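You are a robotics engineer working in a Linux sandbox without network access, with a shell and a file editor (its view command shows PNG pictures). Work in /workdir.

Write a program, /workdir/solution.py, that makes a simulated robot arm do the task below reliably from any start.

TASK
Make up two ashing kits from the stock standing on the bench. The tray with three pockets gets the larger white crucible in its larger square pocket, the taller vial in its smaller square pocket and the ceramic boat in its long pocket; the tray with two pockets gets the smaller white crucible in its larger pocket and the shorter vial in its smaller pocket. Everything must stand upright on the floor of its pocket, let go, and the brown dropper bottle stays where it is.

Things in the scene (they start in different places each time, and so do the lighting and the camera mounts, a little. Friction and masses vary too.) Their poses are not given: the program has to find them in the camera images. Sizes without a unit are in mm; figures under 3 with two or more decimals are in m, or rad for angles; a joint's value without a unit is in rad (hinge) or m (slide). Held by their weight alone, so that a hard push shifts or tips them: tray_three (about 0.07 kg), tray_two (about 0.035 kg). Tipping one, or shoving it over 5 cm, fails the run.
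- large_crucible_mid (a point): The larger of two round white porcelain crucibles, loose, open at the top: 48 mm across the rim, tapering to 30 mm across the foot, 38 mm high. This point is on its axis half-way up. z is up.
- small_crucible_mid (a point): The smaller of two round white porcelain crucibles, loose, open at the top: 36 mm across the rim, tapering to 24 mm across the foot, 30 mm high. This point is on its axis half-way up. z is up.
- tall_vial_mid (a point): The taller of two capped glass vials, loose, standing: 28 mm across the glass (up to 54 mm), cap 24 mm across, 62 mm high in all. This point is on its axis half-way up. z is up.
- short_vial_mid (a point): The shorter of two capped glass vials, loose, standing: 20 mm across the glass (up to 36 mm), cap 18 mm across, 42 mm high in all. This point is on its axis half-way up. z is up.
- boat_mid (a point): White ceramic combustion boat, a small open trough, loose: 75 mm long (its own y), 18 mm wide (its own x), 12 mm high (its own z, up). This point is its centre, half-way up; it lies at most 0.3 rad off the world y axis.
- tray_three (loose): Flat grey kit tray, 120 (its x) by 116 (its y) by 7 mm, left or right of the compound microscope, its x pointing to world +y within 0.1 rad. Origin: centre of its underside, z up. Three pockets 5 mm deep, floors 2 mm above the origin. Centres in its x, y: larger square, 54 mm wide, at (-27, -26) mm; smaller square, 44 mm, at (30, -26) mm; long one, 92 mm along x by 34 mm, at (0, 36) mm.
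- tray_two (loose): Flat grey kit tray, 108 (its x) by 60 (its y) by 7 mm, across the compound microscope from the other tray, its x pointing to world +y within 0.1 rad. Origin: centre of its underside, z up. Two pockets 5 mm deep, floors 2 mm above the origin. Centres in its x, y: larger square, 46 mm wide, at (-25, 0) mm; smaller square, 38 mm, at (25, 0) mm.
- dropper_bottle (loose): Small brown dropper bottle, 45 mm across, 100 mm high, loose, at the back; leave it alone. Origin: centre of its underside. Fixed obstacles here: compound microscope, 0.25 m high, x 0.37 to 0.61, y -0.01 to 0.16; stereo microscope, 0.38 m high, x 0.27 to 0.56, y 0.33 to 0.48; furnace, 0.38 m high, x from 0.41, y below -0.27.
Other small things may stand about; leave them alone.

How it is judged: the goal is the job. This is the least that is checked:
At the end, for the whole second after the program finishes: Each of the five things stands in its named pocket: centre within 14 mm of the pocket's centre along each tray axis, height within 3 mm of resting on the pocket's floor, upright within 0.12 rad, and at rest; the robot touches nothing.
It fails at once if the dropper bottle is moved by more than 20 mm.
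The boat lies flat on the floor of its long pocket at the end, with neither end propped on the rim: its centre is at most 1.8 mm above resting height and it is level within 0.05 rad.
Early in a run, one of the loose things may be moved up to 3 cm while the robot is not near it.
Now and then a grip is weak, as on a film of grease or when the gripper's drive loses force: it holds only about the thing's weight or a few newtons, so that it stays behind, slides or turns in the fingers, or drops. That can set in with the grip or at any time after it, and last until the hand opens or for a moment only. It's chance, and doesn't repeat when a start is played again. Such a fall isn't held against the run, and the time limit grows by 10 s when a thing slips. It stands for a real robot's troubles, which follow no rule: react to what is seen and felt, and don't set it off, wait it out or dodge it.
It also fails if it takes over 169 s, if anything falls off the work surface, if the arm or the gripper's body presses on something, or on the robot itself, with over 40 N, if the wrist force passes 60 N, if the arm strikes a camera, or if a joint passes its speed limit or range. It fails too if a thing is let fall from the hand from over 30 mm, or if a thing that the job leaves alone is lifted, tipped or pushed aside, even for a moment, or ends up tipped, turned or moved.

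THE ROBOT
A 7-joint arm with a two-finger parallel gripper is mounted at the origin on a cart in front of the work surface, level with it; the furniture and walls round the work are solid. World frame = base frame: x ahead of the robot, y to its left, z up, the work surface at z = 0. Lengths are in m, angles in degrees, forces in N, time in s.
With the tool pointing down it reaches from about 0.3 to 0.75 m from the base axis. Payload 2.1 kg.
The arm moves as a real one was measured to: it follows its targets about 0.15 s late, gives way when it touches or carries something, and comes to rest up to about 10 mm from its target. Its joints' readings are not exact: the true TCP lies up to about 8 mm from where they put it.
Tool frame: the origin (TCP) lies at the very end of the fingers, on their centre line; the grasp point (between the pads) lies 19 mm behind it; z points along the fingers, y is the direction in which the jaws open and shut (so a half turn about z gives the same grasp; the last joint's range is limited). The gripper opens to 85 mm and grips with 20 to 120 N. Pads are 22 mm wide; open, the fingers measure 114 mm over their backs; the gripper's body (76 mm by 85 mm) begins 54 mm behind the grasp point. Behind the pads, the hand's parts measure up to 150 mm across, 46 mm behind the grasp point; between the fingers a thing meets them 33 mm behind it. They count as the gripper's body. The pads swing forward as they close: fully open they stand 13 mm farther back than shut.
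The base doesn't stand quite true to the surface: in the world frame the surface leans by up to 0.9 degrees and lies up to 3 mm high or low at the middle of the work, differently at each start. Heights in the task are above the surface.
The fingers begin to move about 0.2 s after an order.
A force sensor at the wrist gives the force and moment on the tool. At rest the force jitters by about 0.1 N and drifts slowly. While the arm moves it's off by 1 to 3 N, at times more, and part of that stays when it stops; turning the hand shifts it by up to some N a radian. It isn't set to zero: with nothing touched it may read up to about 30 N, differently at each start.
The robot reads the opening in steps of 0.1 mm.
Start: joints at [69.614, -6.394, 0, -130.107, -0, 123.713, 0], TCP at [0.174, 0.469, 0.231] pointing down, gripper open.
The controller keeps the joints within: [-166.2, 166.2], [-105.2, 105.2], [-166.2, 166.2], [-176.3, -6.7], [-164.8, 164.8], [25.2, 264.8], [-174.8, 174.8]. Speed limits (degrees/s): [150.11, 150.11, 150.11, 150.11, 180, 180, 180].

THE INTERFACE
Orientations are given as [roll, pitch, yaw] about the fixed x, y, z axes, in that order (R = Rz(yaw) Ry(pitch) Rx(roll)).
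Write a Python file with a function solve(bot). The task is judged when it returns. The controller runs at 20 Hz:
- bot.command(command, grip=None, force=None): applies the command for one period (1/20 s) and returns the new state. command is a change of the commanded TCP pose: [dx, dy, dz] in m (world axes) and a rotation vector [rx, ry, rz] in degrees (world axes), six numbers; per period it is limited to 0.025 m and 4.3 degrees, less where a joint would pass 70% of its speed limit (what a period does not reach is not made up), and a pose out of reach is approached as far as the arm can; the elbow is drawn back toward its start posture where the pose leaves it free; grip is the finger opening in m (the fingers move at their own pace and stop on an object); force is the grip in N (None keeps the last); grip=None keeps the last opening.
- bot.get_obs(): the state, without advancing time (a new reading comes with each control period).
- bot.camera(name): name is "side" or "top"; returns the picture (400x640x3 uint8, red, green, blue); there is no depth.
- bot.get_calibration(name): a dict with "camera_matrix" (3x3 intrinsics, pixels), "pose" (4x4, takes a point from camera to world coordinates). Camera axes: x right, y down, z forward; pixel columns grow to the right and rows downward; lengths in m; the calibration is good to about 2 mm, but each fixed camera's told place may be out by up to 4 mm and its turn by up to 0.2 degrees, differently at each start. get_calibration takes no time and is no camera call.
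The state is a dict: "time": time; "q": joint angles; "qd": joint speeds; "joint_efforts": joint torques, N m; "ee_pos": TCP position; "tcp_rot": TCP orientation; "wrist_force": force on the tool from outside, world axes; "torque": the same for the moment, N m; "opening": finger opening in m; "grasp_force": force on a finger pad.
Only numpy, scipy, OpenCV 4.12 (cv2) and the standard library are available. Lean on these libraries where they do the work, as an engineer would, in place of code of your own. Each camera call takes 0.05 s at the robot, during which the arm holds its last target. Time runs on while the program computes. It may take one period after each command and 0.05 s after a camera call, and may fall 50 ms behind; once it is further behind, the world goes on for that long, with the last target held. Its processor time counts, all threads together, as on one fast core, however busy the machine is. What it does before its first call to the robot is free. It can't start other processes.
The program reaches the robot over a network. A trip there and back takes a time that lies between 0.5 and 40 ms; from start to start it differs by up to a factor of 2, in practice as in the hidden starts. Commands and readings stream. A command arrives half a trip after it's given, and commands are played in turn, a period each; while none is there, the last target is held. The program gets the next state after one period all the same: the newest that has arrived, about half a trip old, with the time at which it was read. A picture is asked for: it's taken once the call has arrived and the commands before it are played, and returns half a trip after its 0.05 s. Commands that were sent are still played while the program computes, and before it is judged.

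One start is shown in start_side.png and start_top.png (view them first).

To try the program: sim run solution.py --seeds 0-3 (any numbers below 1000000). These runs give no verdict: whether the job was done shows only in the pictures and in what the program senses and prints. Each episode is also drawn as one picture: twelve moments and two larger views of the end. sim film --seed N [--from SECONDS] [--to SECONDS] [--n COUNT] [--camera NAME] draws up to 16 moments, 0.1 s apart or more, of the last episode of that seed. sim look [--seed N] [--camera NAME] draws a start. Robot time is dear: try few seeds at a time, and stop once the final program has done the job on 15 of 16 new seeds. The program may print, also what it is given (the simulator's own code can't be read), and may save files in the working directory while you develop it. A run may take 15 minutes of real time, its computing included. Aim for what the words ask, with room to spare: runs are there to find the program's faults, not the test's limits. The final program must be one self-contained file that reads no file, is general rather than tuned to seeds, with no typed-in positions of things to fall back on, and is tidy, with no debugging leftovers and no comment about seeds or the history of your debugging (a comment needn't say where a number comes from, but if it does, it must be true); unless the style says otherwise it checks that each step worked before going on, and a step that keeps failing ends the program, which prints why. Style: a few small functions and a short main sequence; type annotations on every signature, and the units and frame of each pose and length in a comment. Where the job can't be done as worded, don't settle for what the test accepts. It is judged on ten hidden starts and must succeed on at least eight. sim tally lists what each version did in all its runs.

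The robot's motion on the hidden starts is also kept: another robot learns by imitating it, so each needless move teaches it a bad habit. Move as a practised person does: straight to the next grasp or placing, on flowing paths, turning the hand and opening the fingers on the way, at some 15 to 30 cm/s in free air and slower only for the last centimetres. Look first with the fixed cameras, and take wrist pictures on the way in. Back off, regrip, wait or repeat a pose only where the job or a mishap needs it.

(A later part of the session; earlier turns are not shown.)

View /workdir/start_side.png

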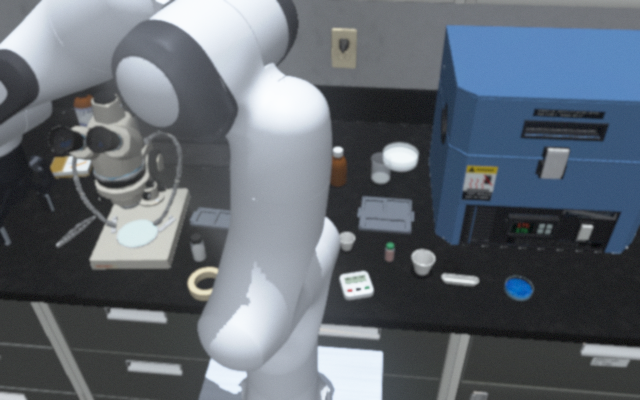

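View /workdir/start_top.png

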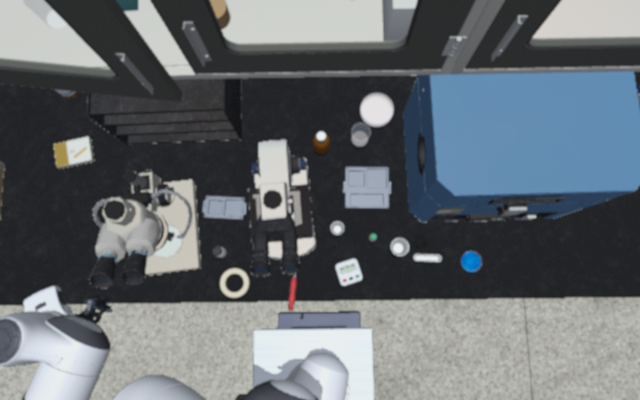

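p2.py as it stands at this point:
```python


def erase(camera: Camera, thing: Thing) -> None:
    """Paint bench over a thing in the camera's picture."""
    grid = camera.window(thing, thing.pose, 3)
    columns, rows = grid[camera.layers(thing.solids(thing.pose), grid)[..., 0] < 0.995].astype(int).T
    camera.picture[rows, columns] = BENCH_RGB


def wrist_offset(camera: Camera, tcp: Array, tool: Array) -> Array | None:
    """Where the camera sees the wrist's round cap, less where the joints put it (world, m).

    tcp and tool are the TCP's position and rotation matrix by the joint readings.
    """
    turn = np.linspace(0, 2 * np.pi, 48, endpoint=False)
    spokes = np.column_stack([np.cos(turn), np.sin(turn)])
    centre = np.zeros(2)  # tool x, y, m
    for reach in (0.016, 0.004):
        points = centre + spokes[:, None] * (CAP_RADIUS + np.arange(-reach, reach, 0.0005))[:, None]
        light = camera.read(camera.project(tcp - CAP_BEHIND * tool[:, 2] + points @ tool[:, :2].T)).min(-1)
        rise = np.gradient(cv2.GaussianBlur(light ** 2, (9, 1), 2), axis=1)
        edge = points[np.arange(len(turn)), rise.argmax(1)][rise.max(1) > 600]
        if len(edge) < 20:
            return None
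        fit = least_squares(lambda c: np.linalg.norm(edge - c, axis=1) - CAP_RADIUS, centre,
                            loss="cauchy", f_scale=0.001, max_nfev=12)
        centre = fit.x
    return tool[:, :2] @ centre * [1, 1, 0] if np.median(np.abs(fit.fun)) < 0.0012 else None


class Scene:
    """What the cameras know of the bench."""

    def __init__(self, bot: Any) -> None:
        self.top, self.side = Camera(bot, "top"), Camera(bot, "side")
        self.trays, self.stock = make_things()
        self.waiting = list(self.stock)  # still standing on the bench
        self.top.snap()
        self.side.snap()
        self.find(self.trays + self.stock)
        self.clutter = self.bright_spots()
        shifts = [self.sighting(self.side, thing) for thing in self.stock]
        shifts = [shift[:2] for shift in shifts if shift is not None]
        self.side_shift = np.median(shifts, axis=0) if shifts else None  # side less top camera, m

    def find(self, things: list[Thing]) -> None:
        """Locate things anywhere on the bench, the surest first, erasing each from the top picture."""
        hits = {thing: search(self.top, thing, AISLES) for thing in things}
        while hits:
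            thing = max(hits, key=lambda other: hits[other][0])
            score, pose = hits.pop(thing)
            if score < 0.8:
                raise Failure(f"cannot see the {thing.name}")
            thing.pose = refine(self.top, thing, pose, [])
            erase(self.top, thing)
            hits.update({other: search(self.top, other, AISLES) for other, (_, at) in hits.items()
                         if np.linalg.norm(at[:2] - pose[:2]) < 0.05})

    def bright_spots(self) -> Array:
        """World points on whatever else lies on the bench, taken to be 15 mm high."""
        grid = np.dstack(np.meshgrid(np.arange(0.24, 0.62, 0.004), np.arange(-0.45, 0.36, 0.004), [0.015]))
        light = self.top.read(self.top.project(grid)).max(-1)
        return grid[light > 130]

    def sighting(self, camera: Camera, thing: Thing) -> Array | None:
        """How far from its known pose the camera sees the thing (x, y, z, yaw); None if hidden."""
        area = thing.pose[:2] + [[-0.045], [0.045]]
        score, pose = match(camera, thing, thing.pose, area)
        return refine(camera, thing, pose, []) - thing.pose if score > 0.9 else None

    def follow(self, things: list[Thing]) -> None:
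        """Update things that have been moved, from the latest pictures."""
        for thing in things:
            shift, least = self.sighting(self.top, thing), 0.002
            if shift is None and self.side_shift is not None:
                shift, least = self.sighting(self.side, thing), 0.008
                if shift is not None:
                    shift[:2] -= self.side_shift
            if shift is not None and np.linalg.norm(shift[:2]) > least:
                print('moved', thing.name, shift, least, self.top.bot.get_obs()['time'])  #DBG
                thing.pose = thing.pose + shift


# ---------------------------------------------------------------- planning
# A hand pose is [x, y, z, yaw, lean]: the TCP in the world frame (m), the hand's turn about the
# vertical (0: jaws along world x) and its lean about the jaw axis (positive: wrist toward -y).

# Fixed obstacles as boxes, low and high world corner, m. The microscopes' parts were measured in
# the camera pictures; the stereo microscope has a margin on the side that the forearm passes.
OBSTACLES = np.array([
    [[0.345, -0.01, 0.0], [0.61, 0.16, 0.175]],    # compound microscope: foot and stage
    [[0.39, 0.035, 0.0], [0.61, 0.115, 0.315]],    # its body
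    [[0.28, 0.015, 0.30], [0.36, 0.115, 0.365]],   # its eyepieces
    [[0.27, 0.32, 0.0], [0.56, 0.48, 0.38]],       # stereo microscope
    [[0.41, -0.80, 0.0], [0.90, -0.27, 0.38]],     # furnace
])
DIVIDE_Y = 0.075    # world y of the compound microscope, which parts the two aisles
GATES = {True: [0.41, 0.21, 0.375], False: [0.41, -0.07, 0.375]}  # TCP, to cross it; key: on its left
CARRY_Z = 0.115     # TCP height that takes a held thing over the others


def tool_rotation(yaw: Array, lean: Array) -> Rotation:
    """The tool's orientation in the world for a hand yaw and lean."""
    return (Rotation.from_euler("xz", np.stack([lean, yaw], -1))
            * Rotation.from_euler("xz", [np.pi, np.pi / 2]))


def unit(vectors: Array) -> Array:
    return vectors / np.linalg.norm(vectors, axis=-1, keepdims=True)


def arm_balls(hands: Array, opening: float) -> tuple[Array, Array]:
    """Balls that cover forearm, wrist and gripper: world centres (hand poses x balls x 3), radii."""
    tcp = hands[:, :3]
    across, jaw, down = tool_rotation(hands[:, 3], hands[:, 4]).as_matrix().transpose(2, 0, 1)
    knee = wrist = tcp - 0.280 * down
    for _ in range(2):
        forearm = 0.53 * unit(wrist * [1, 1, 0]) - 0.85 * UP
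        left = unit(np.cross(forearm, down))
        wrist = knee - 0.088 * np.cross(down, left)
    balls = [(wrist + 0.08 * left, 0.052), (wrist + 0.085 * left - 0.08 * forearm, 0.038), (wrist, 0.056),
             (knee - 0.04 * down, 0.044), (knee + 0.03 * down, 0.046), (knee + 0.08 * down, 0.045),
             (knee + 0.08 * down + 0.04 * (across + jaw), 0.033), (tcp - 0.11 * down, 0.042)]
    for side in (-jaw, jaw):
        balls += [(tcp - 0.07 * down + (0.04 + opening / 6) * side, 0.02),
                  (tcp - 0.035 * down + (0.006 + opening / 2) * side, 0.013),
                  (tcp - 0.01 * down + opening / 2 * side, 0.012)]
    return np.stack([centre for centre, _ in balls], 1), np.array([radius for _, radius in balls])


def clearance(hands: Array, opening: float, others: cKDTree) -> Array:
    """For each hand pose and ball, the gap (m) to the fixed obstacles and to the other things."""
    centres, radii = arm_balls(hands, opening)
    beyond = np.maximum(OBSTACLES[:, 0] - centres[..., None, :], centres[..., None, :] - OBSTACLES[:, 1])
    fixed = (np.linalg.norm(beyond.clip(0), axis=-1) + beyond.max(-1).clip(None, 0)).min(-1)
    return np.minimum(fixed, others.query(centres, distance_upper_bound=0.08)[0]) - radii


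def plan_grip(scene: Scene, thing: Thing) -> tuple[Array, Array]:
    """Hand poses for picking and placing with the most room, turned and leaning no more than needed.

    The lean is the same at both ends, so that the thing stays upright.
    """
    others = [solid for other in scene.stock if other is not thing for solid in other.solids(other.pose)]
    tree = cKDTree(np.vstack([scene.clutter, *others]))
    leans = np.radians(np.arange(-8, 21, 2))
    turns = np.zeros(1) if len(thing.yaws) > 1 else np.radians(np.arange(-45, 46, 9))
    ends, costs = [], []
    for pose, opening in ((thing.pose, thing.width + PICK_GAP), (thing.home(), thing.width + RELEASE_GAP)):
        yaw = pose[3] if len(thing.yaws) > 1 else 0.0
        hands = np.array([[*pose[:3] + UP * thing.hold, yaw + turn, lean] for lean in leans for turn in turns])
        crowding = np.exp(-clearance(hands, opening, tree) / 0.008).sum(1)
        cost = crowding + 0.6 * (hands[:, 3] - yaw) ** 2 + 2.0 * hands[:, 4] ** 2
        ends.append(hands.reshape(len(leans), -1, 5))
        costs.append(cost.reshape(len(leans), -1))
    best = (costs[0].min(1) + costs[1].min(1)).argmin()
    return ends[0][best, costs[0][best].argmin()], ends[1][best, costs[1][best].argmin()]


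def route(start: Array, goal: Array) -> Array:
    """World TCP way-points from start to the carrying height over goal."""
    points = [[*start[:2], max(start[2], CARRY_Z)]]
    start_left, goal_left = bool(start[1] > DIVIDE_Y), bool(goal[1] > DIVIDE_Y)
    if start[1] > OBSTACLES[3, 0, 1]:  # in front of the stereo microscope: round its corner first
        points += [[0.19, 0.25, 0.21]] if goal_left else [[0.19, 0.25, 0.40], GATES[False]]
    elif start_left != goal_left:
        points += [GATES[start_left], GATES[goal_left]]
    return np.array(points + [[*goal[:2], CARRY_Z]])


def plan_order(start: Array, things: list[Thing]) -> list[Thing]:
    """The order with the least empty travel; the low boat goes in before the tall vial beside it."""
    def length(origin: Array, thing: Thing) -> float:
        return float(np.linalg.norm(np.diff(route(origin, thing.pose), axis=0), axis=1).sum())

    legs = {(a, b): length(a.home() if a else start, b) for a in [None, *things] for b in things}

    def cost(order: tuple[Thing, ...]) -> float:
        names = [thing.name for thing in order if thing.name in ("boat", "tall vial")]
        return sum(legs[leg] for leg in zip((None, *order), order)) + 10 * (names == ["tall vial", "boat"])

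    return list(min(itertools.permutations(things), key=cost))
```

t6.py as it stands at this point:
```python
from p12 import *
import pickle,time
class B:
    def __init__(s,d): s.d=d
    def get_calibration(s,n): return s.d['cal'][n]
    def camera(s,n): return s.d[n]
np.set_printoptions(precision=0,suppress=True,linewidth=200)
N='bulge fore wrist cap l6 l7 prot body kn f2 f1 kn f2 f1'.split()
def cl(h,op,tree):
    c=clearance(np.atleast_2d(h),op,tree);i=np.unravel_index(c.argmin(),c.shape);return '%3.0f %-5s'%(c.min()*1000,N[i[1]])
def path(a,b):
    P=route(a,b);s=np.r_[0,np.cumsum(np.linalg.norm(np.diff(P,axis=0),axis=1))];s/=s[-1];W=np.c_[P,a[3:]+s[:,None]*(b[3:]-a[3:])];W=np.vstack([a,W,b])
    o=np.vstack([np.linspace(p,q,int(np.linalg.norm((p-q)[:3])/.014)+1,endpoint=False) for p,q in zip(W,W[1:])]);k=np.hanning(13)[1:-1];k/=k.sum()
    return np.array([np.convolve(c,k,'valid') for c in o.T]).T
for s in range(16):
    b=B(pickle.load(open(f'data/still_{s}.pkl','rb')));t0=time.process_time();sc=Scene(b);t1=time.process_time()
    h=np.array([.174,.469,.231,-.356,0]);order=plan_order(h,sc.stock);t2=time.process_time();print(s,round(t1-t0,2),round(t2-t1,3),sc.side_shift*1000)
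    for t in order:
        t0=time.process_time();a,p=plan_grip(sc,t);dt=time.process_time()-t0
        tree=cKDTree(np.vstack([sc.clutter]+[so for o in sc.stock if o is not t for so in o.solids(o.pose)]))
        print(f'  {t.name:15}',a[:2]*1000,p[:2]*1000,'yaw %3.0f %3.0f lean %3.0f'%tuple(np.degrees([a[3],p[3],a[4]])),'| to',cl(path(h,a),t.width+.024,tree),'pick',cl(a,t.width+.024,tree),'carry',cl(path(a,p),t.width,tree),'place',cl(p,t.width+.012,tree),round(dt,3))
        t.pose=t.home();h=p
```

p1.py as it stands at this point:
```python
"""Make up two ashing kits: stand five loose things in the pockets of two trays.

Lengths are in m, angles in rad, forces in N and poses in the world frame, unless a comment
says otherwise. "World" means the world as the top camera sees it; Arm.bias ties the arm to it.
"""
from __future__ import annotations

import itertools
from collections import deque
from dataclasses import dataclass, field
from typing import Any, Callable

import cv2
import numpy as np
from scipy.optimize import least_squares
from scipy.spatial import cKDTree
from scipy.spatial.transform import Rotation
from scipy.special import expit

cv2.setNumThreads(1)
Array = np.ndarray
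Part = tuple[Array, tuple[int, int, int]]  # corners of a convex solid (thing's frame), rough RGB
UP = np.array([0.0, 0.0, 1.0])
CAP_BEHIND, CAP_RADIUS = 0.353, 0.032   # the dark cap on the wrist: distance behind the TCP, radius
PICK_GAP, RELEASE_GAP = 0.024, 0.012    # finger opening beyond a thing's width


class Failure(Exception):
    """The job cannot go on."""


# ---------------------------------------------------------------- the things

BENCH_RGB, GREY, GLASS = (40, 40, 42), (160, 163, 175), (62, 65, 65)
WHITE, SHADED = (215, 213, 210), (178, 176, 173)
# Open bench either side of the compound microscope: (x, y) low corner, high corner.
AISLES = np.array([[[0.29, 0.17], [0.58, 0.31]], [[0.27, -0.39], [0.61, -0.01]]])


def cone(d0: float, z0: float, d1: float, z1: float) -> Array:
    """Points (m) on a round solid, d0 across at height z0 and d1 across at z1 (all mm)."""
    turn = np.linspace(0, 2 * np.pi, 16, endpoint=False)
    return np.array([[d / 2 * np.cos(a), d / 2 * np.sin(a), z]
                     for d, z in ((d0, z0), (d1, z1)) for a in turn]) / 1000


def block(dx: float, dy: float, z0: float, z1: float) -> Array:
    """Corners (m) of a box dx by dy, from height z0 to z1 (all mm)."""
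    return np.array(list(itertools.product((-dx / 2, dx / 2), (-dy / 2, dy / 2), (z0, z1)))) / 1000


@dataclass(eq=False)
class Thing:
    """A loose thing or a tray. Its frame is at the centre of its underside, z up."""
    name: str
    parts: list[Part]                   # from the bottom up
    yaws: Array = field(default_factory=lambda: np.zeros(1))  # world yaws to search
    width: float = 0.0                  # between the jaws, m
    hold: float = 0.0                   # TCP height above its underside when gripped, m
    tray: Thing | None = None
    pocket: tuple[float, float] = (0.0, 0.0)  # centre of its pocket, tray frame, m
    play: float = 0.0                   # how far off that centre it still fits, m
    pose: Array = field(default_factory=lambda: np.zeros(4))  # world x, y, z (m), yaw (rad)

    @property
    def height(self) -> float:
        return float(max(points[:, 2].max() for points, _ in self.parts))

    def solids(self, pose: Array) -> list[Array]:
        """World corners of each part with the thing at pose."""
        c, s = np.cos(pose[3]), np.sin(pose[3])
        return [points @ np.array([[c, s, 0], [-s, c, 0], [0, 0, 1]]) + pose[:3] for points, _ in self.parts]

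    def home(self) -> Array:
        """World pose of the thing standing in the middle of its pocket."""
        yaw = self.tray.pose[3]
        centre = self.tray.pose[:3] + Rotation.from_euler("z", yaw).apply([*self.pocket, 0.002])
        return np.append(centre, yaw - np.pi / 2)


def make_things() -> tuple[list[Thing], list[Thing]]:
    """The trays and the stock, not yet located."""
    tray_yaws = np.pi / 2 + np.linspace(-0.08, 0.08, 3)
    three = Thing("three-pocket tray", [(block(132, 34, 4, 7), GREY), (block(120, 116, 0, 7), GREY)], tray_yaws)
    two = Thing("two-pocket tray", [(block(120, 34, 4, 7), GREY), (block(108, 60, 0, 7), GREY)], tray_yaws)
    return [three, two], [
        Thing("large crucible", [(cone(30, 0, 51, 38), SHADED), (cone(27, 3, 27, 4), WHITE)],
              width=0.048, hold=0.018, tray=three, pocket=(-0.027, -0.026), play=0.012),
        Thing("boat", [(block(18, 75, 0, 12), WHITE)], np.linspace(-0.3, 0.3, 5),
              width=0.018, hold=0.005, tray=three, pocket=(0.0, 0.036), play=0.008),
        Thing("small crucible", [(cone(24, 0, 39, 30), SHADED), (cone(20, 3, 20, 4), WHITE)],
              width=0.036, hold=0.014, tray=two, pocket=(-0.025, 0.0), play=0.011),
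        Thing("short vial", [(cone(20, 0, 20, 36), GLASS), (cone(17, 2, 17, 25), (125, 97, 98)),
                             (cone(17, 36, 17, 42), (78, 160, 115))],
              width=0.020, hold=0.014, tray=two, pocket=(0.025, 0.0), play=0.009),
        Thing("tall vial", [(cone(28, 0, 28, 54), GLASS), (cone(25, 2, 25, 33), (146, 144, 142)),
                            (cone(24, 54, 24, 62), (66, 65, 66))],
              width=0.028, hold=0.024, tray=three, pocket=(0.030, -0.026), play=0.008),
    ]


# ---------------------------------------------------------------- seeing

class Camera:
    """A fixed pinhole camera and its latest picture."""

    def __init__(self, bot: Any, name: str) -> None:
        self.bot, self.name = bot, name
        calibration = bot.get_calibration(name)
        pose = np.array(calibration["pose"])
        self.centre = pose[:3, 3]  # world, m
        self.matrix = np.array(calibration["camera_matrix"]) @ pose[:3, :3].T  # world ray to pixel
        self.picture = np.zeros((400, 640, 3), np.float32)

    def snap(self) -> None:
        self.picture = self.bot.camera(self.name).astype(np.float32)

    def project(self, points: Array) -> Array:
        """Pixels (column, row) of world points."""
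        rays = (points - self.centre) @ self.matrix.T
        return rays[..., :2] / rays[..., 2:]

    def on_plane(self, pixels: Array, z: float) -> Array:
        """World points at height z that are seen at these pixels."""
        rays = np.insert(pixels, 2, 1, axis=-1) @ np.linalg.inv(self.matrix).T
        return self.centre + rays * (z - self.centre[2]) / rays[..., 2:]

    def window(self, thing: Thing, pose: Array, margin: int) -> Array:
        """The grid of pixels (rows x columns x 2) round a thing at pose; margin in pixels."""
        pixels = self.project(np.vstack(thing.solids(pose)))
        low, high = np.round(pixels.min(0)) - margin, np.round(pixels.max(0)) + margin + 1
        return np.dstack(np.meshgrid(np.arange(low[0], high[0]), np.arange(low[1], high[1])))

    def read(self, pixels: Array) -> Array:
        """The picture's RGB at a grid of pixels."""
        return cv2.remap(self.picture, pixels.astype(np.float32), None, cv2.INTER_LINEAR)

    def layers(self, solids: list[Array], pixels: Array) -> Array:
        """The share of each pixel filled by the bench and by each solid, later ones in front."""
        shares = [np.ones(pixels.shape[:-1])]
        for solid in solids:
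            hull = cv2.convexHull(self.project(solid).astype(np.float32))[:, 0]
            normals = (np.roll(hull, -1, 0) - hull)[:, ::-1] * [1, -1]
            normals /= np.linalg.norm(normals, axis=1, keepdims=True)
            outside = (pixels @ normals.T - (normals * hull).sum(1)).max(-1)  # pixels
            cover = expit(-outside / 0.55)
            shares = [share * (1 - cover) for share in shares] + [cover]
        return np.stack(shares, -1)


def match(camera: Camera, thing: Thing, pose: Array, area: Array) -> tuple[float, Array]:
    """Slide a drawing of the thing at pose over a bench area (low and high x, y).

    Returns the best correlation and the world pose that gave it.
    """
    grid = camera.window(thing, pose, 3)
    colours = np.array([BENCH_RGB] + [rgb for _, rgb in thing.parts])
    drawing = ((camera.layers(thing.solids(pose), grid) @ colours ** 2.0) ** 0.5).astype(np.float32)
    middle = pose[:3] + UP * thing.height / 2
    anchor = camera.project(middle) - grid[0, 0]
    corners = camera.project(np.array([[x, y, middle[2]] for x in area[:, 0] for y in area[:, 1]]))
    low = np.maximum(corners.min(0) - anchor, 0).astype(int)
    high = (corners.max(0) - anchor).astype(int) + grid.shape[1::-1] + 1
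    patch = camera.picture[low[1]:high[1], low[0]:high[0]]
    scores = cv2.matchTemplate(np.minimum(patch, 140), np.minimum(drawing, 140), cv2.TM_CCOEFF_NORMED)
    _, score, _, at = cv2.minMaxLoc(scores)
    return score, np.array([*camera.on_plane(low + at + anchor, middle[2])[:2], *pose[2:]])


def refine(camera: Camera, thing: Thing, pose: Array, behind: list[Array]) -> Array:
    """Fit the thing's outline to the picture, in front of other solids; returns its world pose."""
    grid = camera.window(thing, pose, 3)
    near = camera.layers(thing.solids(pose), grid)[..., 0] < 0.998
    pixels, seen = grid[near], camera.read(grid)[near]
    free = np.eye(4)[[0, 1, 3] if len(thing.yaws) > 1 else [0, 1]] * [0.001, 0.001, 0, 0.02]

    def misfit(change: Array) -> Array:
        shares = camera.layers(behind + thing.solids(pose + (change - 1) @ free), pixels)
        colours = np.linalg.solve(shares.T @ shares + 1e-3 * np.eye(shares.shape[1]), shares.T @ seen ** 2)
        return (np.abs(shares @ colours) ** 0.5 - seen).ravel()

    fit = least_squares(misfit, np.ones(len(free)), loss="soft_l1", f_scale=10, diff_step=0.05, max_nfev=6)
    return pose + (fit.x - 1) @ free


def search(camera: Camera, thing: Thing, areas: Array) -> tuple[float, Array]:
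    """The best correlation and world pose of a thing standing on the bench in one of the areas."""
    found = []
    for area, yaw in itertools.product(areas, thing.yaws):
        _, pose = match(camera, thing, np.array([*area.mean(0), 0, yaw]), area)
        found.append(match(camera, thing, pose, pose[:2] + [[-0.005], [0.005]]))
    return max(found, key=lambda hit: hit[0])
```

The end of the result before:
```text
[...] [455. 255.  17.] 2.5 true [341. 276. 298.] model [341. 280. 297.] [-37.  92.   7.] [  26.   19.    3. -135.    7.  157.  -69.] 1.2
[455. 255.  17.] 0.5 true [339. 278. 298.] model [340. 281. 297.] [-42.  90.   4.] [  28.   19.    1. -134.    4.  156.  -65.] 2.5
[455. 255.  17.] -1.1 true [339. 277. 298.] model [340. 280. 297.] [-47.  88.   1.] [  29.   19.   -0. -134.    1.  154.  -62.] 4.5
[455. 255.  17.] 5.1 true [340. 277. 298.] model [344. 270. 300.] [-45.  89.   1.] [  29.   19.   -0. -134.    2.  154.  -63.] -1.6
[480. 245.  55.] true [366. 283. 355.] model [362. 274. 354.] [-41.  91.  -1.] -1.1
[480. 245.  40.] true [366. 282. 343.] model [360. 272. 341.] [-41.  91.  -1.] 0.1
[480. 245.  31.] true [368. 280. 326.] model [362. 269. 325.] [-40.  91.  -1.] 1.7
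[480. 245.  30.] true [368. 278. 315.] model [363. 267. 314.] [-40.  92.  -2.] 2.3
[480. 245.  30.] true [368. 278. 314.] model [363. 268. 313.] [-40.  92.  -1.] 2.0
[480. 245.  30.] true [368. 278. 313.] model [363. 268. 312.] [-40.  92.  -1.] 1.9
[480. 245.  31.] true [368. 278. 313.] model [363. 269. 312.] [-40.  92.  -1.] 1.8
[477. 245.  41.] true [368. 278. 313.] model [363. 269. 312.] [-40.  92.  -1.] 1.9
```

```bash
cd /workdir; python3 - <<'E'
s=open('p2.py').read()
s=s.replace('''    [[0.28, 0.015, 0.30], [0.36, 0.115, 0.365]],   # its eyepieces
    [[0.27, 0.32, 0.0], [0.56, 0.48, 0.38]],       # stereo microscope
    [[0.41, -0.80, 0.0], [0.90, -0.27, 0.38]],     # furnace
''','''    [[0.27, 0.322, 0.0], [0.37, 0.48, 0.38]],      # stereo microscope: front
    [[0.37, 0.338, 0.0], [0.56, 0.48, 0.38]],      # its back
    [[0.41, -0.80, 0.0], [0.90, -0.27, 0.38]],     # furnace
    [[0.28, 0.015, 0.30], [0.36, 0.115, 0.365]],   # compound microscope's eyepieces
''')
s=s.replace('''    fixed = (np.linalg.norm(beyond.clip(0), axis=-1) + beyond.max(-1).clip(None, 0)).min(-1)
    return np.minimum(fixed, others.query(centres, distance_upper_bound=0.08)[0]) - radii
''','''    gaps = np.linalg.norm(beyond.clip(0), axis=-1) + beyond.max(-1).clip(None, 0) - radii[:, None]
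    # The eyepieces lie outside the stated obstacle, so they give way first where room is short.
    gaps[..., -1] = np.maximum(gaps[..., -1], gaps[..., -1] / 6 + 0.004)
    return np.minimum(gaps.min(-1), others.query(centres, distance_upper_bound=0.08)[0] - radii)
''')
s=s.replace("np.arange(-8, 21, 2)","np.arange(-8, 23, 2)")
s=s.replace('''        hands = np.array([[*pose[:3] + UP * thing.hold, yaw + turn, lean] for lean in leans for turn in turns])
''','''        hands = np.array([[*pose[:3], yaw + turn, lean] for lean in leans for turn in turns])
        # The pads, not their tips, are centred on the thing's axis.
        aside = min(0.014, thing.height - thing.hold) * np.tan(hands[:, 4])
        hands[:, :3] += np.column_stack([-aside * np.sin(hands[:, 3]), aside * np.cos(hands[:, 3]),
                                         np.full(len(hands), thing.hold)])
        last_joint = np.arctan2(pose[1], pose[0]) - np.pi / 2 - hands[:, 3] - 1.6 * hands[:, 4]  # roughly
''')
s=s.replace("2.0 * hands[:, 4] ** 2\n","2.0 * hands[:, 4] ** 2 + 100 * (last_joint < -2.8)\n")
a=s.index("def route");b=s.index("def plan_order")
s=s[:a]+'''def route(start: Array, goal: Array) -> Array:
    """Hand poses to pass through from start to the carrying height over goal."""
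    start_left, goal_left = bool(start[1] > DIVIDE_Y), bool(goal[1] > DIVIDE_Y)
    crossing = start_left != goal_left

    def way_out(end: Array, other: Array) -> list[list[float]]:
        """Up from one end and, if it is in front of the furnace, round the furnace's corner."""
        points = [[*end[:2], max(end[2], CARRY_Z), *end[3:]]]
        if end[1] < -0.22 and other[1] > -0.22:
            points.append([min(end[0], 0.355), -0.18, 0.21 if crossing else CARRY_Z, *end[3:]])
        return points

    out, back = way_out(start, goal), way_out(goal, start)[::-1]
    middle = [GATES[start_left], GATES[goal_left]] if crossing else []
    if start[1] > 0.33:  # in front of the stereo microscope: round its corner
        middle = [[0.19, 0.26, 0.41], GATES[False]] if crossing else [[0.19, 0.24, 0.21]]
    points = np.array([out[-1][:3], *middle, back[0][:3]])
    along = np.cumsum(np.linalg.norm(np.diff(points, axis=0), axis=1)) + 1e-9
    turned = [[*point, *start[3:] + (goal[3:] - start[3:]) * part] for point, part in zip(middle, along / along[-1])]
    return np.array(out + turned + back)


'''+s[b:]
s=s.replace('''        return float(np.linalg.norm(np.diff(route(origin, thing.pose), axis=0), axis=1).sum())''','''        points = route(np.append(origin[:3], [0, 0]), np.append(thing.pose, 0))[:, :3]
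        return float(np.linalg.norm(np.diff(points, axis=0), axis=1).sum())''')
open('p2.py','w').write(s)
s=open('t6.py').read()
s=s.replace("P=route(a,b);s=np.r_[0,np.cumsum(np.linalg.norm(np.diff(P,axis=0),axis=1))];s/=s[-1];W=np.c_[P,a[3:]+s[:,None]*(b[3:]-a[3:])];W=np.vstack([a,W,b])","W=np.vstack([a,route(a,b),b])")
s=s.replace("return '%3.0f %-5s'%(c.min()*1000,N[i[1]])","return '%3.0f %-5s'%(c.min()*1000,N[i[1]])+(str(arm_balls(np.atleast_2d(h),op)[0][i]*1000) if c.min()<0 else '')")
open('t6.py','w').write(s)
E
sed -i 's/hold=0.024/hold=0.026/' p1.py; cat p1.py p2.py > p12.py;OMP_NUM_THREADS=1 python3 t6.py
```

```text
0 0.77 0.011 [-8.  3.]
  short vial      [ 348. -306.] [507. 290.] yaw -45   9 lean  20 | to  15 f1    pick  23 prot  carry   8 bulge place   6 bulge 0.025
  boat            [357. 262.] [ 506. -157.] yaw   6  -6 lean   8 | to   1 bulge pick  10 bulge carry  10 bulge place  25 cap   0.008
  tall vial       [421. -67.] [ 573. -130.] yaw   9 -36 lean  18 | to  26 cap   pick  17 fore  carry  20 cap   place  16 cap   0.024
  large crucible  [ 360. -239.] [ 564. -193.] yaw   9  -9 lean  -8 | to  17 cap   pick  28 body  carry  14 bulge place  18 f1    0.022
  small crucible  [ 404. -168.] [510. 236.] yaw   0   9 lean   4 | to  38 bulge pick  31 fore  carry  13 bulge place  14 bulge 0.025
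1 0.72 0.01 [ 4. -8.]
  small crucible  [ 325. -307.] [ 532. -171.] yaw  18   0 lean  -2 | to  17 f1    pick  18 kn    carry  22 kn    place  45 bulge 0.022
  boat            [ 397. -164.] [448. 251.] yaw -11   5 lean   8 | to  26 cap   pick  22 cap   carry   4 bulge place   4 bulge 0.008
  short vial      [357. 256.] [ 533. -119.] yaw -18   0 lean   6 | to   4 bulge pick  18 wrist carry  16 wrist place  22 f1    0.027
  large crucible  [419. -67.] [510. 231.] yaw   9  45 lean  14 | to  11 bulge pick   3 fore  carry   5 bulge place   4 kn    0.026
  tall vial       [ 371. -234.] [506. 291.] yaw -45   9 lean  22 | to   4 kn    pick   3 kn    carry   5 prot  place  11 bulge 0.023
2 0.81 0.01 [1. 5.]
  short vial      [ 375. -235.] [502. 288.] yaw -45  18 lean  22 | to   1 kn    pick   0 kn    carry   1 prot  place  14 bulge 0.024
  large crucible  [366. 250.] [ 558. -188.] yaw -18   0 lean   2 | to   2 bulge pick  12 bulge carry  12 bulge place  27 cap   0.028
  boat            [ 407. -166.] [ 498. -156.] yaw -13  -5 lean   4 | to  28 l6    pick  28 fore  carry  35 bulge place  10 f2    0.007
  tall vial       [ 341. -312.] [ 562. -132.] yaw  27   0 lean  -2 | to   7 kn    pick   7 kn    carry  10 kn    place  12 bulge 0.023
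  small crucible  [428. -65.] [496. 235.] yaw   9  45 lean  14 | to  10 bulge pick   3 fore  carry   7 bulge place   7 wrist 0.026
3 0.72 0.01 [-2.  2.]
  large crucible  [ 329. -320.] [504. 218.] yaw  18   0 lean  -4 | to  13 kn    pick  13 kn    carry  10 bulge place  10 bulge 0.023
  short vial      [431. -78.] [ 531. -136.] yaw   9 -36 lean  16 | to  10 bulge pick  12 fore  carry  21 cap   place  19 cap   0.028
  small crucible  [ 402. -165.] [ 525. -189.] yaw  -9   0 lean   2 | to  19 cap   pick  20 fore  carry  27 l6    place  26 cap   0.024
  boat            [ 366. -240.] [442. 244.] yaw -16   1 lean  -2 | to   2 kn    pick  -0 kn   [ 412. -250.   75.] carry  -5 bulge[324. 275. 367.] place  -5 bulge[325. 275. 286.] 0.007
  tall vial       [358. 248.] [503. 280.] yaw -45   9 lean  18 | to  -5 bulge[324. 275. 353.] pick  18 kn    carry   4 wrist place  10 bulge 0.024
4 0.74 0.008 [ 6. -1.]
  large crucible  [ 332. -309.] [ 563. -188.] yaw  27   0 lean  -6 | to  15 kn    pick  15 kn    carry  17 bulge place  51 bulge 0.024
  small crucible  [ 403. -169.] [492. 223.] yaw  -9   0 lean   0 | to  25 bulge pick  17 fore  carry  11 bulge place  11 bulge 0.025
  boat            [352. 253.] [ 504. -153.] yaw  -5  -5 lean   4 | to  10 bulge pick  20 prot  carry  19 wrist place  10 f2    0.007
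  tall vial       [ 365. -232.] [ 568. -130.] yaw  18   0 lean  -2 | to  25 l7    pick  20 l7    carry  18 bulge place  10 bulge 0.021
  short vial      [427. -67.] [495. 277.] yaw   9   0 lean  18 | to  23 f1    pick  12 fore  carry  13 bulge place  13 bulge 0.025
5 0.71 0.008 [ 0. -1.]
  small crucible  [ 371. -235.] [ 537. -179.] yaw   0   0 lean  -8 | to  16 f1    pick  22 body  carry  13 bulge place  38 fore  0.023
  boat            [ 399. -161.] [441. 250.] yaw  13  -3 lean   8 | to  26 cap   pick  21 cap   carry   7 bulge place   6 bulge 0.007
  large crucible  [361. 245.] [502. 219.] yaw -18  -9 lean   0 | to   6 bulge pick  13 bulge carry   9 bulge place  13 wrist 0.024
  short vial      [ 343. -308.] [ 542. -124.] yaw -45   0 lean  14 | to  12 prot  pick  12 prot  carry  12 prot  place  21 f2    0.024
  tall vial       [418. -65.] [504. 281.] yaw   9   9 lean  20 | to  25 cap   pick  23 fore  carry  19 bulge place  14 bulge 0.022
6 0.69 0.008 [7. 3.]
  boat            [422. -80.] [ 502. -159.] yaw -12  -1 lean  10 | to   2 bulge pick   1 fore  carry   1 bulge place  11 cap   0.007
  small crucible  [ 331. -325.] [511. 227.] yaw  27  -9 lean  -2 | to  12 cap   pick  15 kn    carry   8 bulge place   8 bulge 0.022
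  tall vial       [357. 244.] [ 565. -132.] yaw  -9   0 lean   2 | to   4 bulge pick  17 wrist carry  17 wrist place  23 bulge 0.022
  large crucible  [ 398. -161.] [ 564. -189.] yaw   0  -9 lean   2 | to  24 bulge pick  17 fore  carry  24 bulge place  20 f1    0.024
  short vial      [ 379. -233.] [510. 282.] yaw -45  27 lean  22 | to -11 l6   [ 408. -236.  358.] pick  -4 kn   [ 394. -285.   79.] carry  -3 prot [ 380. -288.  277.] place  11 f2    0.022
7 0.68 0.009 [-3.  2.]
  large crucible  [ 366. -244.] [ 572. -185.] yaw  18   0 lean  -8 | to  17 f1    pick  21 body  carry  13 bulge place  44 bulge 0.021
  boat            [ 400. -157.] [ 509. -157.] yaw  16   2 lean   4 | to  28 bulge pick  21 fore  carry  28 bulge place  10 f2    0.006
  short vial      [ 345. -313.] [504. 273.] yaw -45   0 lean  16 | to  13 l6    pick  15 prot  carry  12 bulge place  12 bulge 0.022
  tall vial       [352. 250.] [ 571. -125.] yaw -18   0 lean   4 | to   2 bulge pick  16 wrist carry  16 wrist place  23 f1    0.023
  small crucible  [430. -73.] [504. 218.] yaw  18   0 lean  -4 | to  -6 bulge[343.  29. 359.] pick  -4 fore [298.  41. 354.] carry  -7 bulge[340.  30. 349.] place   9 bulge 0.026
8 0.7 0.009 [ 3. -5.]
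  small crucible  [ 334. -320.] [505. 221.] yaw  27   0 lean  -2 | to  12 kn    pick  12 kn    carry  10 bulge place  11 bulge 0.022
  boat            [350. 249.] [ 495. -153.] yaw   4   3 lean   4 | to   8 bulge pick  13 f1    carry  15 prot  place  26 kn    0.006
  large crucible  [ 401. -163.] [ 558. -176.] yaw   0  -9 lean   4 | to  35 bulge pick  27 fore  carry  32 l6    place  21 f1    0.022
  tall vial       [ 359. -236.] [ 555. -120.] yaw  18   0 lean   0 | to  19 l6    pick  16 l6    carry  17 l6    place   6 bulge 0.02
  short vial      [418. -73.] [506. 276.] yaw   9   0 lean  18 | to  22 f1    pick  15 fore  carry  14 bulge place  13 bulge 0.023
9 0.68 0.008 [-9.  5.]
  large crucible  [ 376. -232.] [533. 233.] yaw   0   0 lean  -4 | to  16 f1    pick  15 body  carry   9 bulge place   8 bulge 0.021
  short vial      [368. 256.] [ 546. -133.] yaw -18   0 lean   6 | to  -3 bulge[376. 275. 394.] pick  16 bulge carry  16 bulge place  37 bulge 0.024
  small crucible  [435. -67.] [ 550. -185.] yaw  27   0 lean  -4 | to  -6 bulge[346.  33. 359.] pick  -4 fore [300.  45. 353.] carry  -8 bulge[343.  34. 348.] place  33 f1    0.022
  boat            [ 409. -166.] [470. 259.] yaw  15   3 lean  10 | to  12 cap   pick   7 cap   carry  -1 bulge[370. 271. 375.] place  -2 bulge[371. 272. 294.] 0.006
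  tall vial       [ 343. -309.] [530. 297.] yaw -36   9 lean  22 | to  -1 bulge[370. 271. 362.] pick  23 kn    carry  11 bulge place   5 bulge 0.02
10 0.53 0.006 [-0.  3.]
  large crucible  [ 344. -309.] [ 569. -191.] yaw  36   0 lean  -8 | to  10 kn    pick   9 kn    carry  13 kn    place  50 bulge 0.016
  short vial      [ 407. -166.] [493. 274.] yaw -45   9 lean  16 | to  13 l6    pick  26 body  carry  12 bulge place  11 bulge 0.016
  boat            [354. 251.] [ 509. -157.] yaw  -6  -4 lean   4 | to   2 bulge pick  17 f1    carry  17 wrist place  10 f2    0.004
  tall vial       [ 369. -234.] [ 573. -133.] yaw  18   0 lean  -4 | to  25 body  pick  19 body  carry  12 bulge place   8 bulge 0.013
  small crucible  [432. -77.] [496. 219.] yaw  27   0 lean  -4 | to  -6 bulge[344.  25. 359.] pick  -4 fore [300.  38. 353.] carry  -6 bulge[341.  26. 349.] place   7 bulge 0.016
11 0.44 0.005 [9. 3.]
  short vial      [ 360. -242.] [475. 287.] yaw -45   9 lean  20 | to  11 prot  pick  11 prot  carry  11 bulge place  10 bulge 0.013
  boat            [350. 244.] [ 486. -154.] yaw  12  -5 lean   4 | to   3 bulge pick  13 prot  carry  13 prot  place  25 kn    0.004
  large crucible  [ 394. -160.] [ 545. -187.] yaw   0  -9 lean   2 | to  25 bulge pick  16 fore  carry  24 bulge place  19 f1    0.014
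  tall vial       [ 332. -316.] [ 550. -130.] yaw  18   0 lean   2 | to  11 kn    pick  11 kn    carry  15 kn    place  21 bulge 0.013
  small crucible  [413. -72.] [473. 235.] yaw   9 -27 lean  12 | to   3 bulge pick   2 fore  carry   3 bulge place   4 wrist 0.015
12 0.47 0.007 [1. 1.]
  boat            [ 361. -239.] [453. 249.] yaw  -3  -4 lean   2 | to   8 kn    pick   6 kn    carry  -3 bulge[337. 273. 369.] place  -4 bulge[338. 274. 288.] 0.005
  short vial      [363. 255.] [ 533. -122.] yaw -18   0 lean   6 | to  -3 bulge[337. 273. 354.] pick  17 wrist carry  16 wrist place  27 bulge 0.013
  small crucible  [ 406. -165.] [ 529. -173.] yaw   0   0 lean   4 | to  36 f1    pick  29 fore  carry  34 l6    place  31 cap   0.013
  large crucible  [432. -66.] [512. 217.] yaw  18  -9 lean  -4 | to  -4 bulge[347.  31. 367.] pick  -4 fore [299.  46. 358.] carry  -6 bulge[341.  35. 359.] place  13 bulge 0.015
  tall vial       [ 343. -317.] [516. 279.] yaw -45   0 lean  18 | to  13 bulge pick  23 prot  carry  13 bulge place  10 bulge 0.012
13 0.46 0.005 [-3. -0.]
  large crucible  [ 346. -324.] [ 563. -191.] yaw  36   0 lean  -8 | to   8 kn    pick   8 kn    carry  11 kn    place  49 bulge 0.013
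  boat            [ 407. -168.] [ 502. -160.] yaw -13  -2 lean   2 | to  30 bulge pick  23 fore  carry  30 bulge place  11 f2    0.004
  tall vial       [425. -75.] [ 567. -128.] yaw   9 -18 lean  16 | to  30 bulge pick  14 fore  carry  20 cap   place  14 cap   0.012
  short vial      [ 364. -241.] [510. 279.] yaw -45  18 lean  20 | to   1 l6    pick   7 prot  carry   7 prot  place  15 bulge 0.013
  small crucible  [365. 252.] [512. 225.] yaw -18   0 lean   2 | to   3 bulge pick  12 bulge carry   7 bulge place  14 wrist 0.015
14 0.5 0.009 [ 1. -3.]
  large crucible  [ 336. -307.] [523. 231.] yaw  27  -9 lean  -2 | to   9 kn    pick   9 kn    carry  11 bulge place  12 bulge 0.019
  small crucible  [ 369. -239.] [ 542. -182.] yaw  18   0 lean  -8 | to  11 bulge pick  23 body  carry  12 bulge place  41 bulge 0.021
  boat            [431. -68.] [459. 255.] yaw -12   4 lean  14 | to   4 bulge pick   2 fore  carry   3 bulge place   7 f2    0.006
  short vial      [344. 249.] [ 540. -129.] yaw -18   0 lean   4 | to  10 bulge pick  15 f1    carry  16 wrist place  21 f1    0.018
  tall vial       [ 403. -149.] [518. 293.] yaw -36   9 lean  22 | to  13 l6    pick  31 l6    carry  14 bulge place   9 bulge 0.013
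15 0.44 0.005 [-8. -2.]
  large crucible  [ 371. -246.] [ 561. -181.] yaw  18   0 lean  -8 | to  17 f1    pick  16 body  carry  12 bulge place  41 bulge 0.014
  boat            [ 395. -162.] [ 502. -146.] yaw  -9  -5 lean   4 | to  31 bulge pick  24 fore  carry  31 bulge place  10 f2    0.004
  tall vial       [429. -70.] [ 566. -118.] yaw   9   0 lean  16 | to  29 bulge pick  12 fore  carry  26 cap   place  20 cap   0.012
  small crucible  [ 342. -308.] [494. 219.] yaw  36  18 lean  -6 | to  12 kn    pick  12 kn    carry   7 bulge place   7 bulge 0.012
  short vial      [361. 253.] [495. 275.] yaw -45   9 lean  16 | to   4 wrist pick  20 wrist carry   4 wrist place  10 bulge 0.015
```

```bash
cd /workdir; sed -i 's/np.arange(-45, 46, 9)/np.arange(-63, 46, 9)/' p2.py
cat > p3.py <<'E'


# ---------------------------------------------------------------- moving

PERIOD = 0.05                       # s
FAST, NEAR, CREEP = 0.28, 0.12, 0.025   # m/s: in free air, close to things, feeling for contact
TURN_RATE = 0.9                     # rad/s
GRIP_FORCE = 30.0
BLEND = np.hanning(12)[1:-1] / np.hanning(12).sum()  # rounds off corners, starts and stops


class Slip(Exception):
    """The thing is not in the hand."""


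class Arm:
    """Streams hand poses to the robot, smoothed, and trims away the arm's following error."""

    def __init__(self, bot: Any) -> None:
        self.bot, self.obs = bot, bot.get_obs()
        self.bias = np.zeros(3)      # world TCP position less the one by the joint readings, m
        self.goal = np.array([*self.tcp, np.radians(self.obs["tcp_rot"][2] - 90), 0.0])  # hand pose
        self.recent = deque([self.goal] * len(BLEND), len(BLEND))   # latest goals, less the bias
        self.sent = self.tcp, self.tool                             # the commanded pose
        self.due = deque([self.sent] * 4, 4)                        # [0]: where the arm should be by now
        self.trim = np.zeros(6)      # added to the command: world shift (m) and rotation vector (rad)
        self.opening = float(self.obs["opening"])                   # ordered, m
        self.holding: Thing | None = None

    @property
    def tcp(self) -> Array:
        """TCP position by the joint readings, m."""
        return np.array(self.obs["ee_pos"])

    @property
    def tool(self) -> Rotation:
        return Rotation.from_euler("xyz", self.obs["tcp_rot"], degrees=True)

    def step(self, gain: float | Array = 0.0) -> None:
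        """Play one period toward the goal; gain is the share of the following error to trim away."""
        self.recent.append(self.goal - [*self.bias, 0, 0])
        hand = BLEND @ np.array(self.recent)
        position, rotation = hand[:3], tool_rotation(hand[3], hand[4])
        error = np.append(self.due[0][0] - self.tcp, (self.due[0][1] * self.tool.inv()).as_rotvec())
        limit = np.repeat([0.012, 0.035], 3)
        self.trim = np.clip(self.trim + gain * error, -limit, limit)
        self.due.append((position, rotation))
        position, rotation = position + self.trim[:3], Rotation.from_rotvec(self.trim[3:]) * rotation
        change = [*position - self.sent[0], *(rotation * self.sent[1].inv()).as_rotvec(degrees=True)]
        self.obs = self.bot.command(change, grip=self.opening, force=GRIP_FORCE)
        self.sent = position, rotation
        if self.holding and self.obs["opening"] < self.holding.width - 0.007:
            raise Slip(f"the {self.holding.name} slipped from the hand")

    def glide(self, hands: Array, speed: float) -> Iterator[None]:
        """Advance the goal through hand poses, a period at a time; the arm follows about 0.4 s behind."""
        points = np.vstack([self.goal, hands])
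        legs = np.diff(points, axis=0)
        times = np.maximum(np.linalg.norm(legs[:, :3], axis=1) / speed, np.abs(legs[:, 3:]).max(1) / TURN_RATE)
        times = np.append(0, np.cumsum(times))
        for now in np.linspace(0, times[-1], round(times[-1] / PERIOD) + 2)[1:]:
            self.goal = np.array([np.interp(now, times, column) for column in points.T])
            yield

    def move(self, hands: Array, speed: float) -> None:
        for _ in self.glide(hands, speed):
            self.step(0.04 if speed >= FAST else 0.15)

    def halt(self) -> None:
        """Stop at the height that the arm has reached."""
        self.goal[2] = self.tcp[2] + self.bias[2]
        self.recent.extend([self.goal - [*self.bias, 0, 0]] * len(BLEND))

    def lower(self, legs: list[tuple[Array, float]], limit: float) -> bool:
        """Go down through (hand pose, speed) legs until something pushes up by limit N; True if it did."""
        forces: list[float] = []
        for _ in itertools.chain(*(self.glide(hand, speed) for hand, speed in legs), range(len(BLEND) + 1)):
            self.step(0.15 * np.array([1, 1, 0, 1, 1, 1]))
            forces.append(self.obs["wrist_force"][2])
            if len(forces) > 5 and min(forces[-2:]) > np.median(forces[:-2]) + limit:
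                self.halt()
                return True
        return False

    def await_fingers(self) -> float:
        """Hold still until the fingers have stopped; returns their opening, m."""
        openings = deque([self.obs["opening"]], 3)
        for _ in range(40):
            self.step()
            openings.append(self.obs["opening"])
            arrived = abs(openings[-1] - self.opening) < 0.002
            if arrived or (self.obs["grasp_force"] > 0.5 and np.ptp(openings) < 0.0005 and self.opening == 0):
                break
        return openings[-1]


# ---------------------------------------------------------------- the job

def raised(hand: Array, height: float) -> Array:
    """The hand pose moved up by height, m."""
    return hand + [0, 0, height, 0, 0]


def look(arm: Arm, scene: Scene, tag: str = '') -> None:
    """Take a top picture and tie the arm to it by the wrist's cap."""
    before = arm.obs
    scene.top.snap()
    arm.obs = arm.bot.get_obs()
    offset = wrist_offset(scene.top, arm.tcp, arm.tool.as_matrix())
    print(f"   {arm.obs['time']:.2f} look {tag}", None if offset is None else (offset[:2]*1000).round(1), ((arm.tcp-before['ee_pos'])*1000).round(1))  #DBG
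    if offset is not None:
        arm.bias = offset


def pick(arm: Arm, scene: Scene, thing: Thing) -> Array:
    """Grip a thing; returns the hand pose that sets it in its pocket."""
    grip, release = plan_grip(scene, thing)
    print(thing.name, (grip[:3]*1000).round(), np.degrees(grip[3:]).round(), (release[:3]*1000).round(), np.degrees(release[3:]).round())  #DBG
    path = route(arm.goal, grip)
    arm.move(path[:1], FAST)
    arm.opening = thing.width + PICK_GAP
    arm.move(path[1:], FAST)
    arm.move(raised(grip, thing.height - thing.hold + 0.01), NEAR)
    look(arm, scene, 'in')
    if thing.hold < 0.01:
        touched = arm.lower([(raised(grip, 0.010), NEAR), (raised(grip, -0.02), CREEP)], 3.0)
        print('   touch', touched, arm.tcp[2])  #DBG
        arm.move(raised(arm.goal, 0.005), CREEP)
    else:
        touched = arm.lower([(grip, NEAR / 2)], 5.0)
    arm.opening = 0.0
    arm.step()
    look(arm, scene, 'rest')
    scene.side.snap()
    scene.waiting.remove(thing)
    scene.follow(scene.trays + scene.waiting)
    width = arm.await_fingers()
    slack = arm.tcp + arm.bias - grip[:3]
    print(f"   {arm.obs['time']:.2f} gripped", touched, width, arm.obs['grasp_force'], (slack*1000).round(1))  #DBG
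    arm.holding = thing
    across = np.array([-np.sin(grip[3]), np.cos(grip[3])]) @ slack[:2]
    return release + [-across * np.sin(release[3]), across * np.cos(release[3]), slack[2], 0, 0]


def place(arm: Arm, scene: Scene, thing: Thing, release: Array) -> None:
    arm.move(route(arm.goal, release), FAST)
    arm.move(raised(release, 0.03), NEAR)
    look(arm, scene, 'in')
    touched = arm.lower([(raised(release, 0.012), NEAR / 2), (raised(release, -0.02), CREEP)], 3.0)
    print(f"   {arm.obs['time']:.2f} placed", touched, ((arm.tcp + arm.bias - release[:3])*1000).round(1), arm.obs['opening'])  #DBG
    arm.holding, arm.opening = None, thing.width + RELEASE_GAP
    arm.step()
    look(arm, scene, 'rest')
    scene.side.snap()
    scene.follow(scene.waiting)
    arm.await_fingers()
    thing.pose = thing.home()


def solve(bot: Any) -> None:
    scene = Scene(bot)
    arm = Arm(bot)
    try:
        for thing in plan_order(arm.goal, scene.stock):
            place(arm, scene, thing, pick(arm, scene, thing))
    except Slip as e:
        print(e); arm.holding=None
    arm.move([[*arm.goal[:2], CARRY_Z, *arm.goal[3:]], [0.32, 0.22 if arm.goal[1] > 0 else -0.17, 0.16, 0, 0]], FAST)
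    for _ in range(14): arm.step()
    look(arm, scene); scene.side.snap()
E
sed -i 's/from typing import Any, Callable/from typing import Any, Iterator/' p1.py
cat > tail.py <<'E'


_solve = solve
def solve(bot):
    import pickle, time
    rec = {'cal': {c: bot.get_calibration(c) for c in ('top', 'side')}, 'log': [], 'pics': []}
    class W:
        def get_obs(s): return bot.get_obs()
        def get_calibration(s, n): return bot.get_calibration(n)
        def command(s, c, grip=None, force=None):
            o = bot.command(c, grip=grip, force=force); rec['log'].append((c, grip, o)); return o
        def camera(s, n):
            a = bot.get_obs(); im = bot.camera(n); rec['pics'].append((n, im, a, bot.get_obs())); return im
    try: _solve(W())
    finally:
        n = f'data/run_{time.time_ns()}.pkl'; pickle.dump(rec, open(n, 'wb')); print('REC', n)
E
cat > go.sh <<'E'
cat p1.py p2.py p3.py > p123.py; cat p123.py tail.py > dev.py; sim run dev.py --seeds $1 | tee out.txt
awk '/^seed [0-9]+:/{s=$2;gsub(":","",s)} /REC/{print "mv",$2,"data/rec_"s".pkl"}' out.txt | sh
E
sh go.sh 0-1
```

```text
seed 0: ran (29.71 s, 0.15 s of it while the program computed)
  peaks (forces smoothed over 0.04 s; joint_speed as a share of its limit): {'wrist_N': 11.99, 'joint_speed': 0.68}
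  printed:
    short vial [ 348. -306.   14.] [-45.  20.] [507. 290.  16.] [ 9. 20.]
       4.67 look in [-2.1 -2.8] [ 0.6 -2.2 -5.3]
       6.04 look rest [ 0.8 -0.3] [-0.2 -0.2 -0.1]
    moved tall vial [0.00951578 0.0131828  0.         0.        ] 0.002 6.1
       6.45 gripped False 0.018487 29.86710295721423 [4.1 1.7 4.6]
       10.87 look in [ 3.3 -1. ] [ 0.6 -0.2 -6. ]
       12.17 placed True [0.8 1.  5.5] 0.018487
       12.28 look rest [ 1.8 -2.6] [0.1 0.1 0. ]
    boat [357. 262.   5.] [6. 8.] [ 506. -157.    7.] [-6.  8.]
       14.34 look in [ 2.4 -0.3] [ 0.8  0.1 -9. ]
       touch True 0.007712565478695931
       15.46 look rest [ 2.3 -2.2] [0. 0. 0.]
       15.87 gripped True 0.016492 30.367265744134784 [5.5 1.6 4.9]
       19.98 look in [ 1.6 -2. ] [ 0.4  0.4 -6.2]
       21.48 placed True [ 1.1  1.4 -2.9] 0.016492
       21.59 look rest [-0.2 -1.2] [-0.  -0.  -0.1]
    tall vial [430. -53.  26.] [ 9. 20.] [ 574. -130.   28.] [-45.  20.]
       25.06 look in [ 4.4 -0.1] [-1.9 -0.6 -0.1]
       26.52 look rest [1.3 0.1] [ 0.7 -2.9  0.3]
       26.63 gripped False 0.022211 31.285985837155295 [-0.8  3.   8.7]
    the tall vial slipped from the hand
       28.35 look  [ 1.1 -0.1] [-0.  -0.1 -0.2]
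    REC data/run_1799218295907665656.pkl
seed 1: ran (53.28 s, 0.23 s of it while the program computed)
  peaks (forces smoothed over 0.04 s; joint_speed as a share of its limit): {'wrist_N': 14.65, 'joint_speed': 0.49}
  printed:
    small crucible [ 325. -307.   14.] [18. -2.] [ 532. -171.   16.] [ 0. -2.]
       4.88 look in [-6.5  1.6] [-0.   0.5 -8.7]
       6.05 look rest [-5.5  6.2] [ 0.7 -0.3  0.1]
    moved large crucible [-0.00890691 -0.01848247  0.          0.        ] 0.002 6.1083
       6.46 gripped False 0.03325 29.786534745799145 [ 3.3  2.6 -6.9]
       8.82 look in [-4.   2.6] [-1.7  0.5 -4. ]
       10.07 placed True [-0.6  0.7  1.6] 0.03325
       10.18 look rest [-5.7  3. ] [ 0.1 -0.1  0.1]
    boat [ 397. -164.    5.] [-11.   8.] [448. 251.   7.] [5. 8.]
       12.26 look in [-5.6  2.2] [  1.3  -0.8 -10.2]
       touch True 0.0037074873580628318
       13.68 look rest [-5.5  4.3] [ 0. -0. -0.]
       14.08 gripped True 0.016359000000000002 32.98919224063866 [4.3 1.3 0.9]
       18.19 look in [-2.8  1.4] [ 0.3  0.2 -4.3]
       19.44 placed True [ 0.4 -0.4  4.3] 0.016359000000000002
       19.55 look rest [-3.9  1.1] [0.1 0.  0. ]
    short vial [357. 256.  14.] [-18.   6.] [ 533. -119.   16.] [0. 6.]
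       21.27 look in [1.2 3.3] [-0.3 -1.7 -4.4]
       22.64 look rest [-2.9  0.4] [0.3 0.1 0.1]
       23.05 gripped False 0.018354000000000002 30.600172202257454 [-1.7 -1.   7.7]
       27.06 look in [-3.9  2.6] [ 0.9 -0.2 -7.7]
       28.96 placed True [ -0.1  -0.1 -12.3] 0.019285
       29.07 look rest [-5.8  2.6] [ 0.1 -0.1 -0. ]
    large crucible [410. -87.  18.] [9. 6.] [512. 230.  20.] [0. 6.]
       30.85 look in [-1.4  1.7] [-0.4 -0.8 -5. ]
       32.07 look rest [-5.3  3.3] [ 0.3 -0.   0.1]
       32.48 gripped False 0.044821 30.41560772806406 [-0.3  1.1  7.4]
       36.43 look in [-3.5  0.9] [ 1.5  0.8 -6.1]
       37.68 placed True [ 0.5 -0.6  2.5] 0.044422
       37.79 look rest [-3.9  0.8] [ 0. -0. -0.]
    tall vial [ 372. -236.   26.] [-63.  22.] [506. 291.  28.] [ 9. 22.]
       42.02 look in [-10.6   6. ] [  4.7  -6.3 -12.5]
       43.49 look rest [-7.5  4.7] [ 0.3 -0.4 -0.1]
    moved two-pocket tray [-0.00272034  0.00064098  0.          0.05587108] 0.002 43.55
       43.90 gripped False 0.026999000000000002 31.45681495021563 [ 5.4 -3.8 -8. ]
       48.11 look in [-3.1  0.6] [ 0.2  0.6 -5.4]
       49.66 placed True [-0.5 -0.4 -0.9] 0.026999000000000002
       49.77 look rest [-4.8  0.1] [0.4 0.3 0.1]
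       51.85 look  [-1.4  0.5] [ 0.2 -0.5 -0. ]
    REC data/run_1799218350176284167.pkl
seed 0 drawn, picture: /workdir/pics/film_22_0.png
seed 1 drawn, picture: /workdir/pics/film_22_1.png
2 run
```

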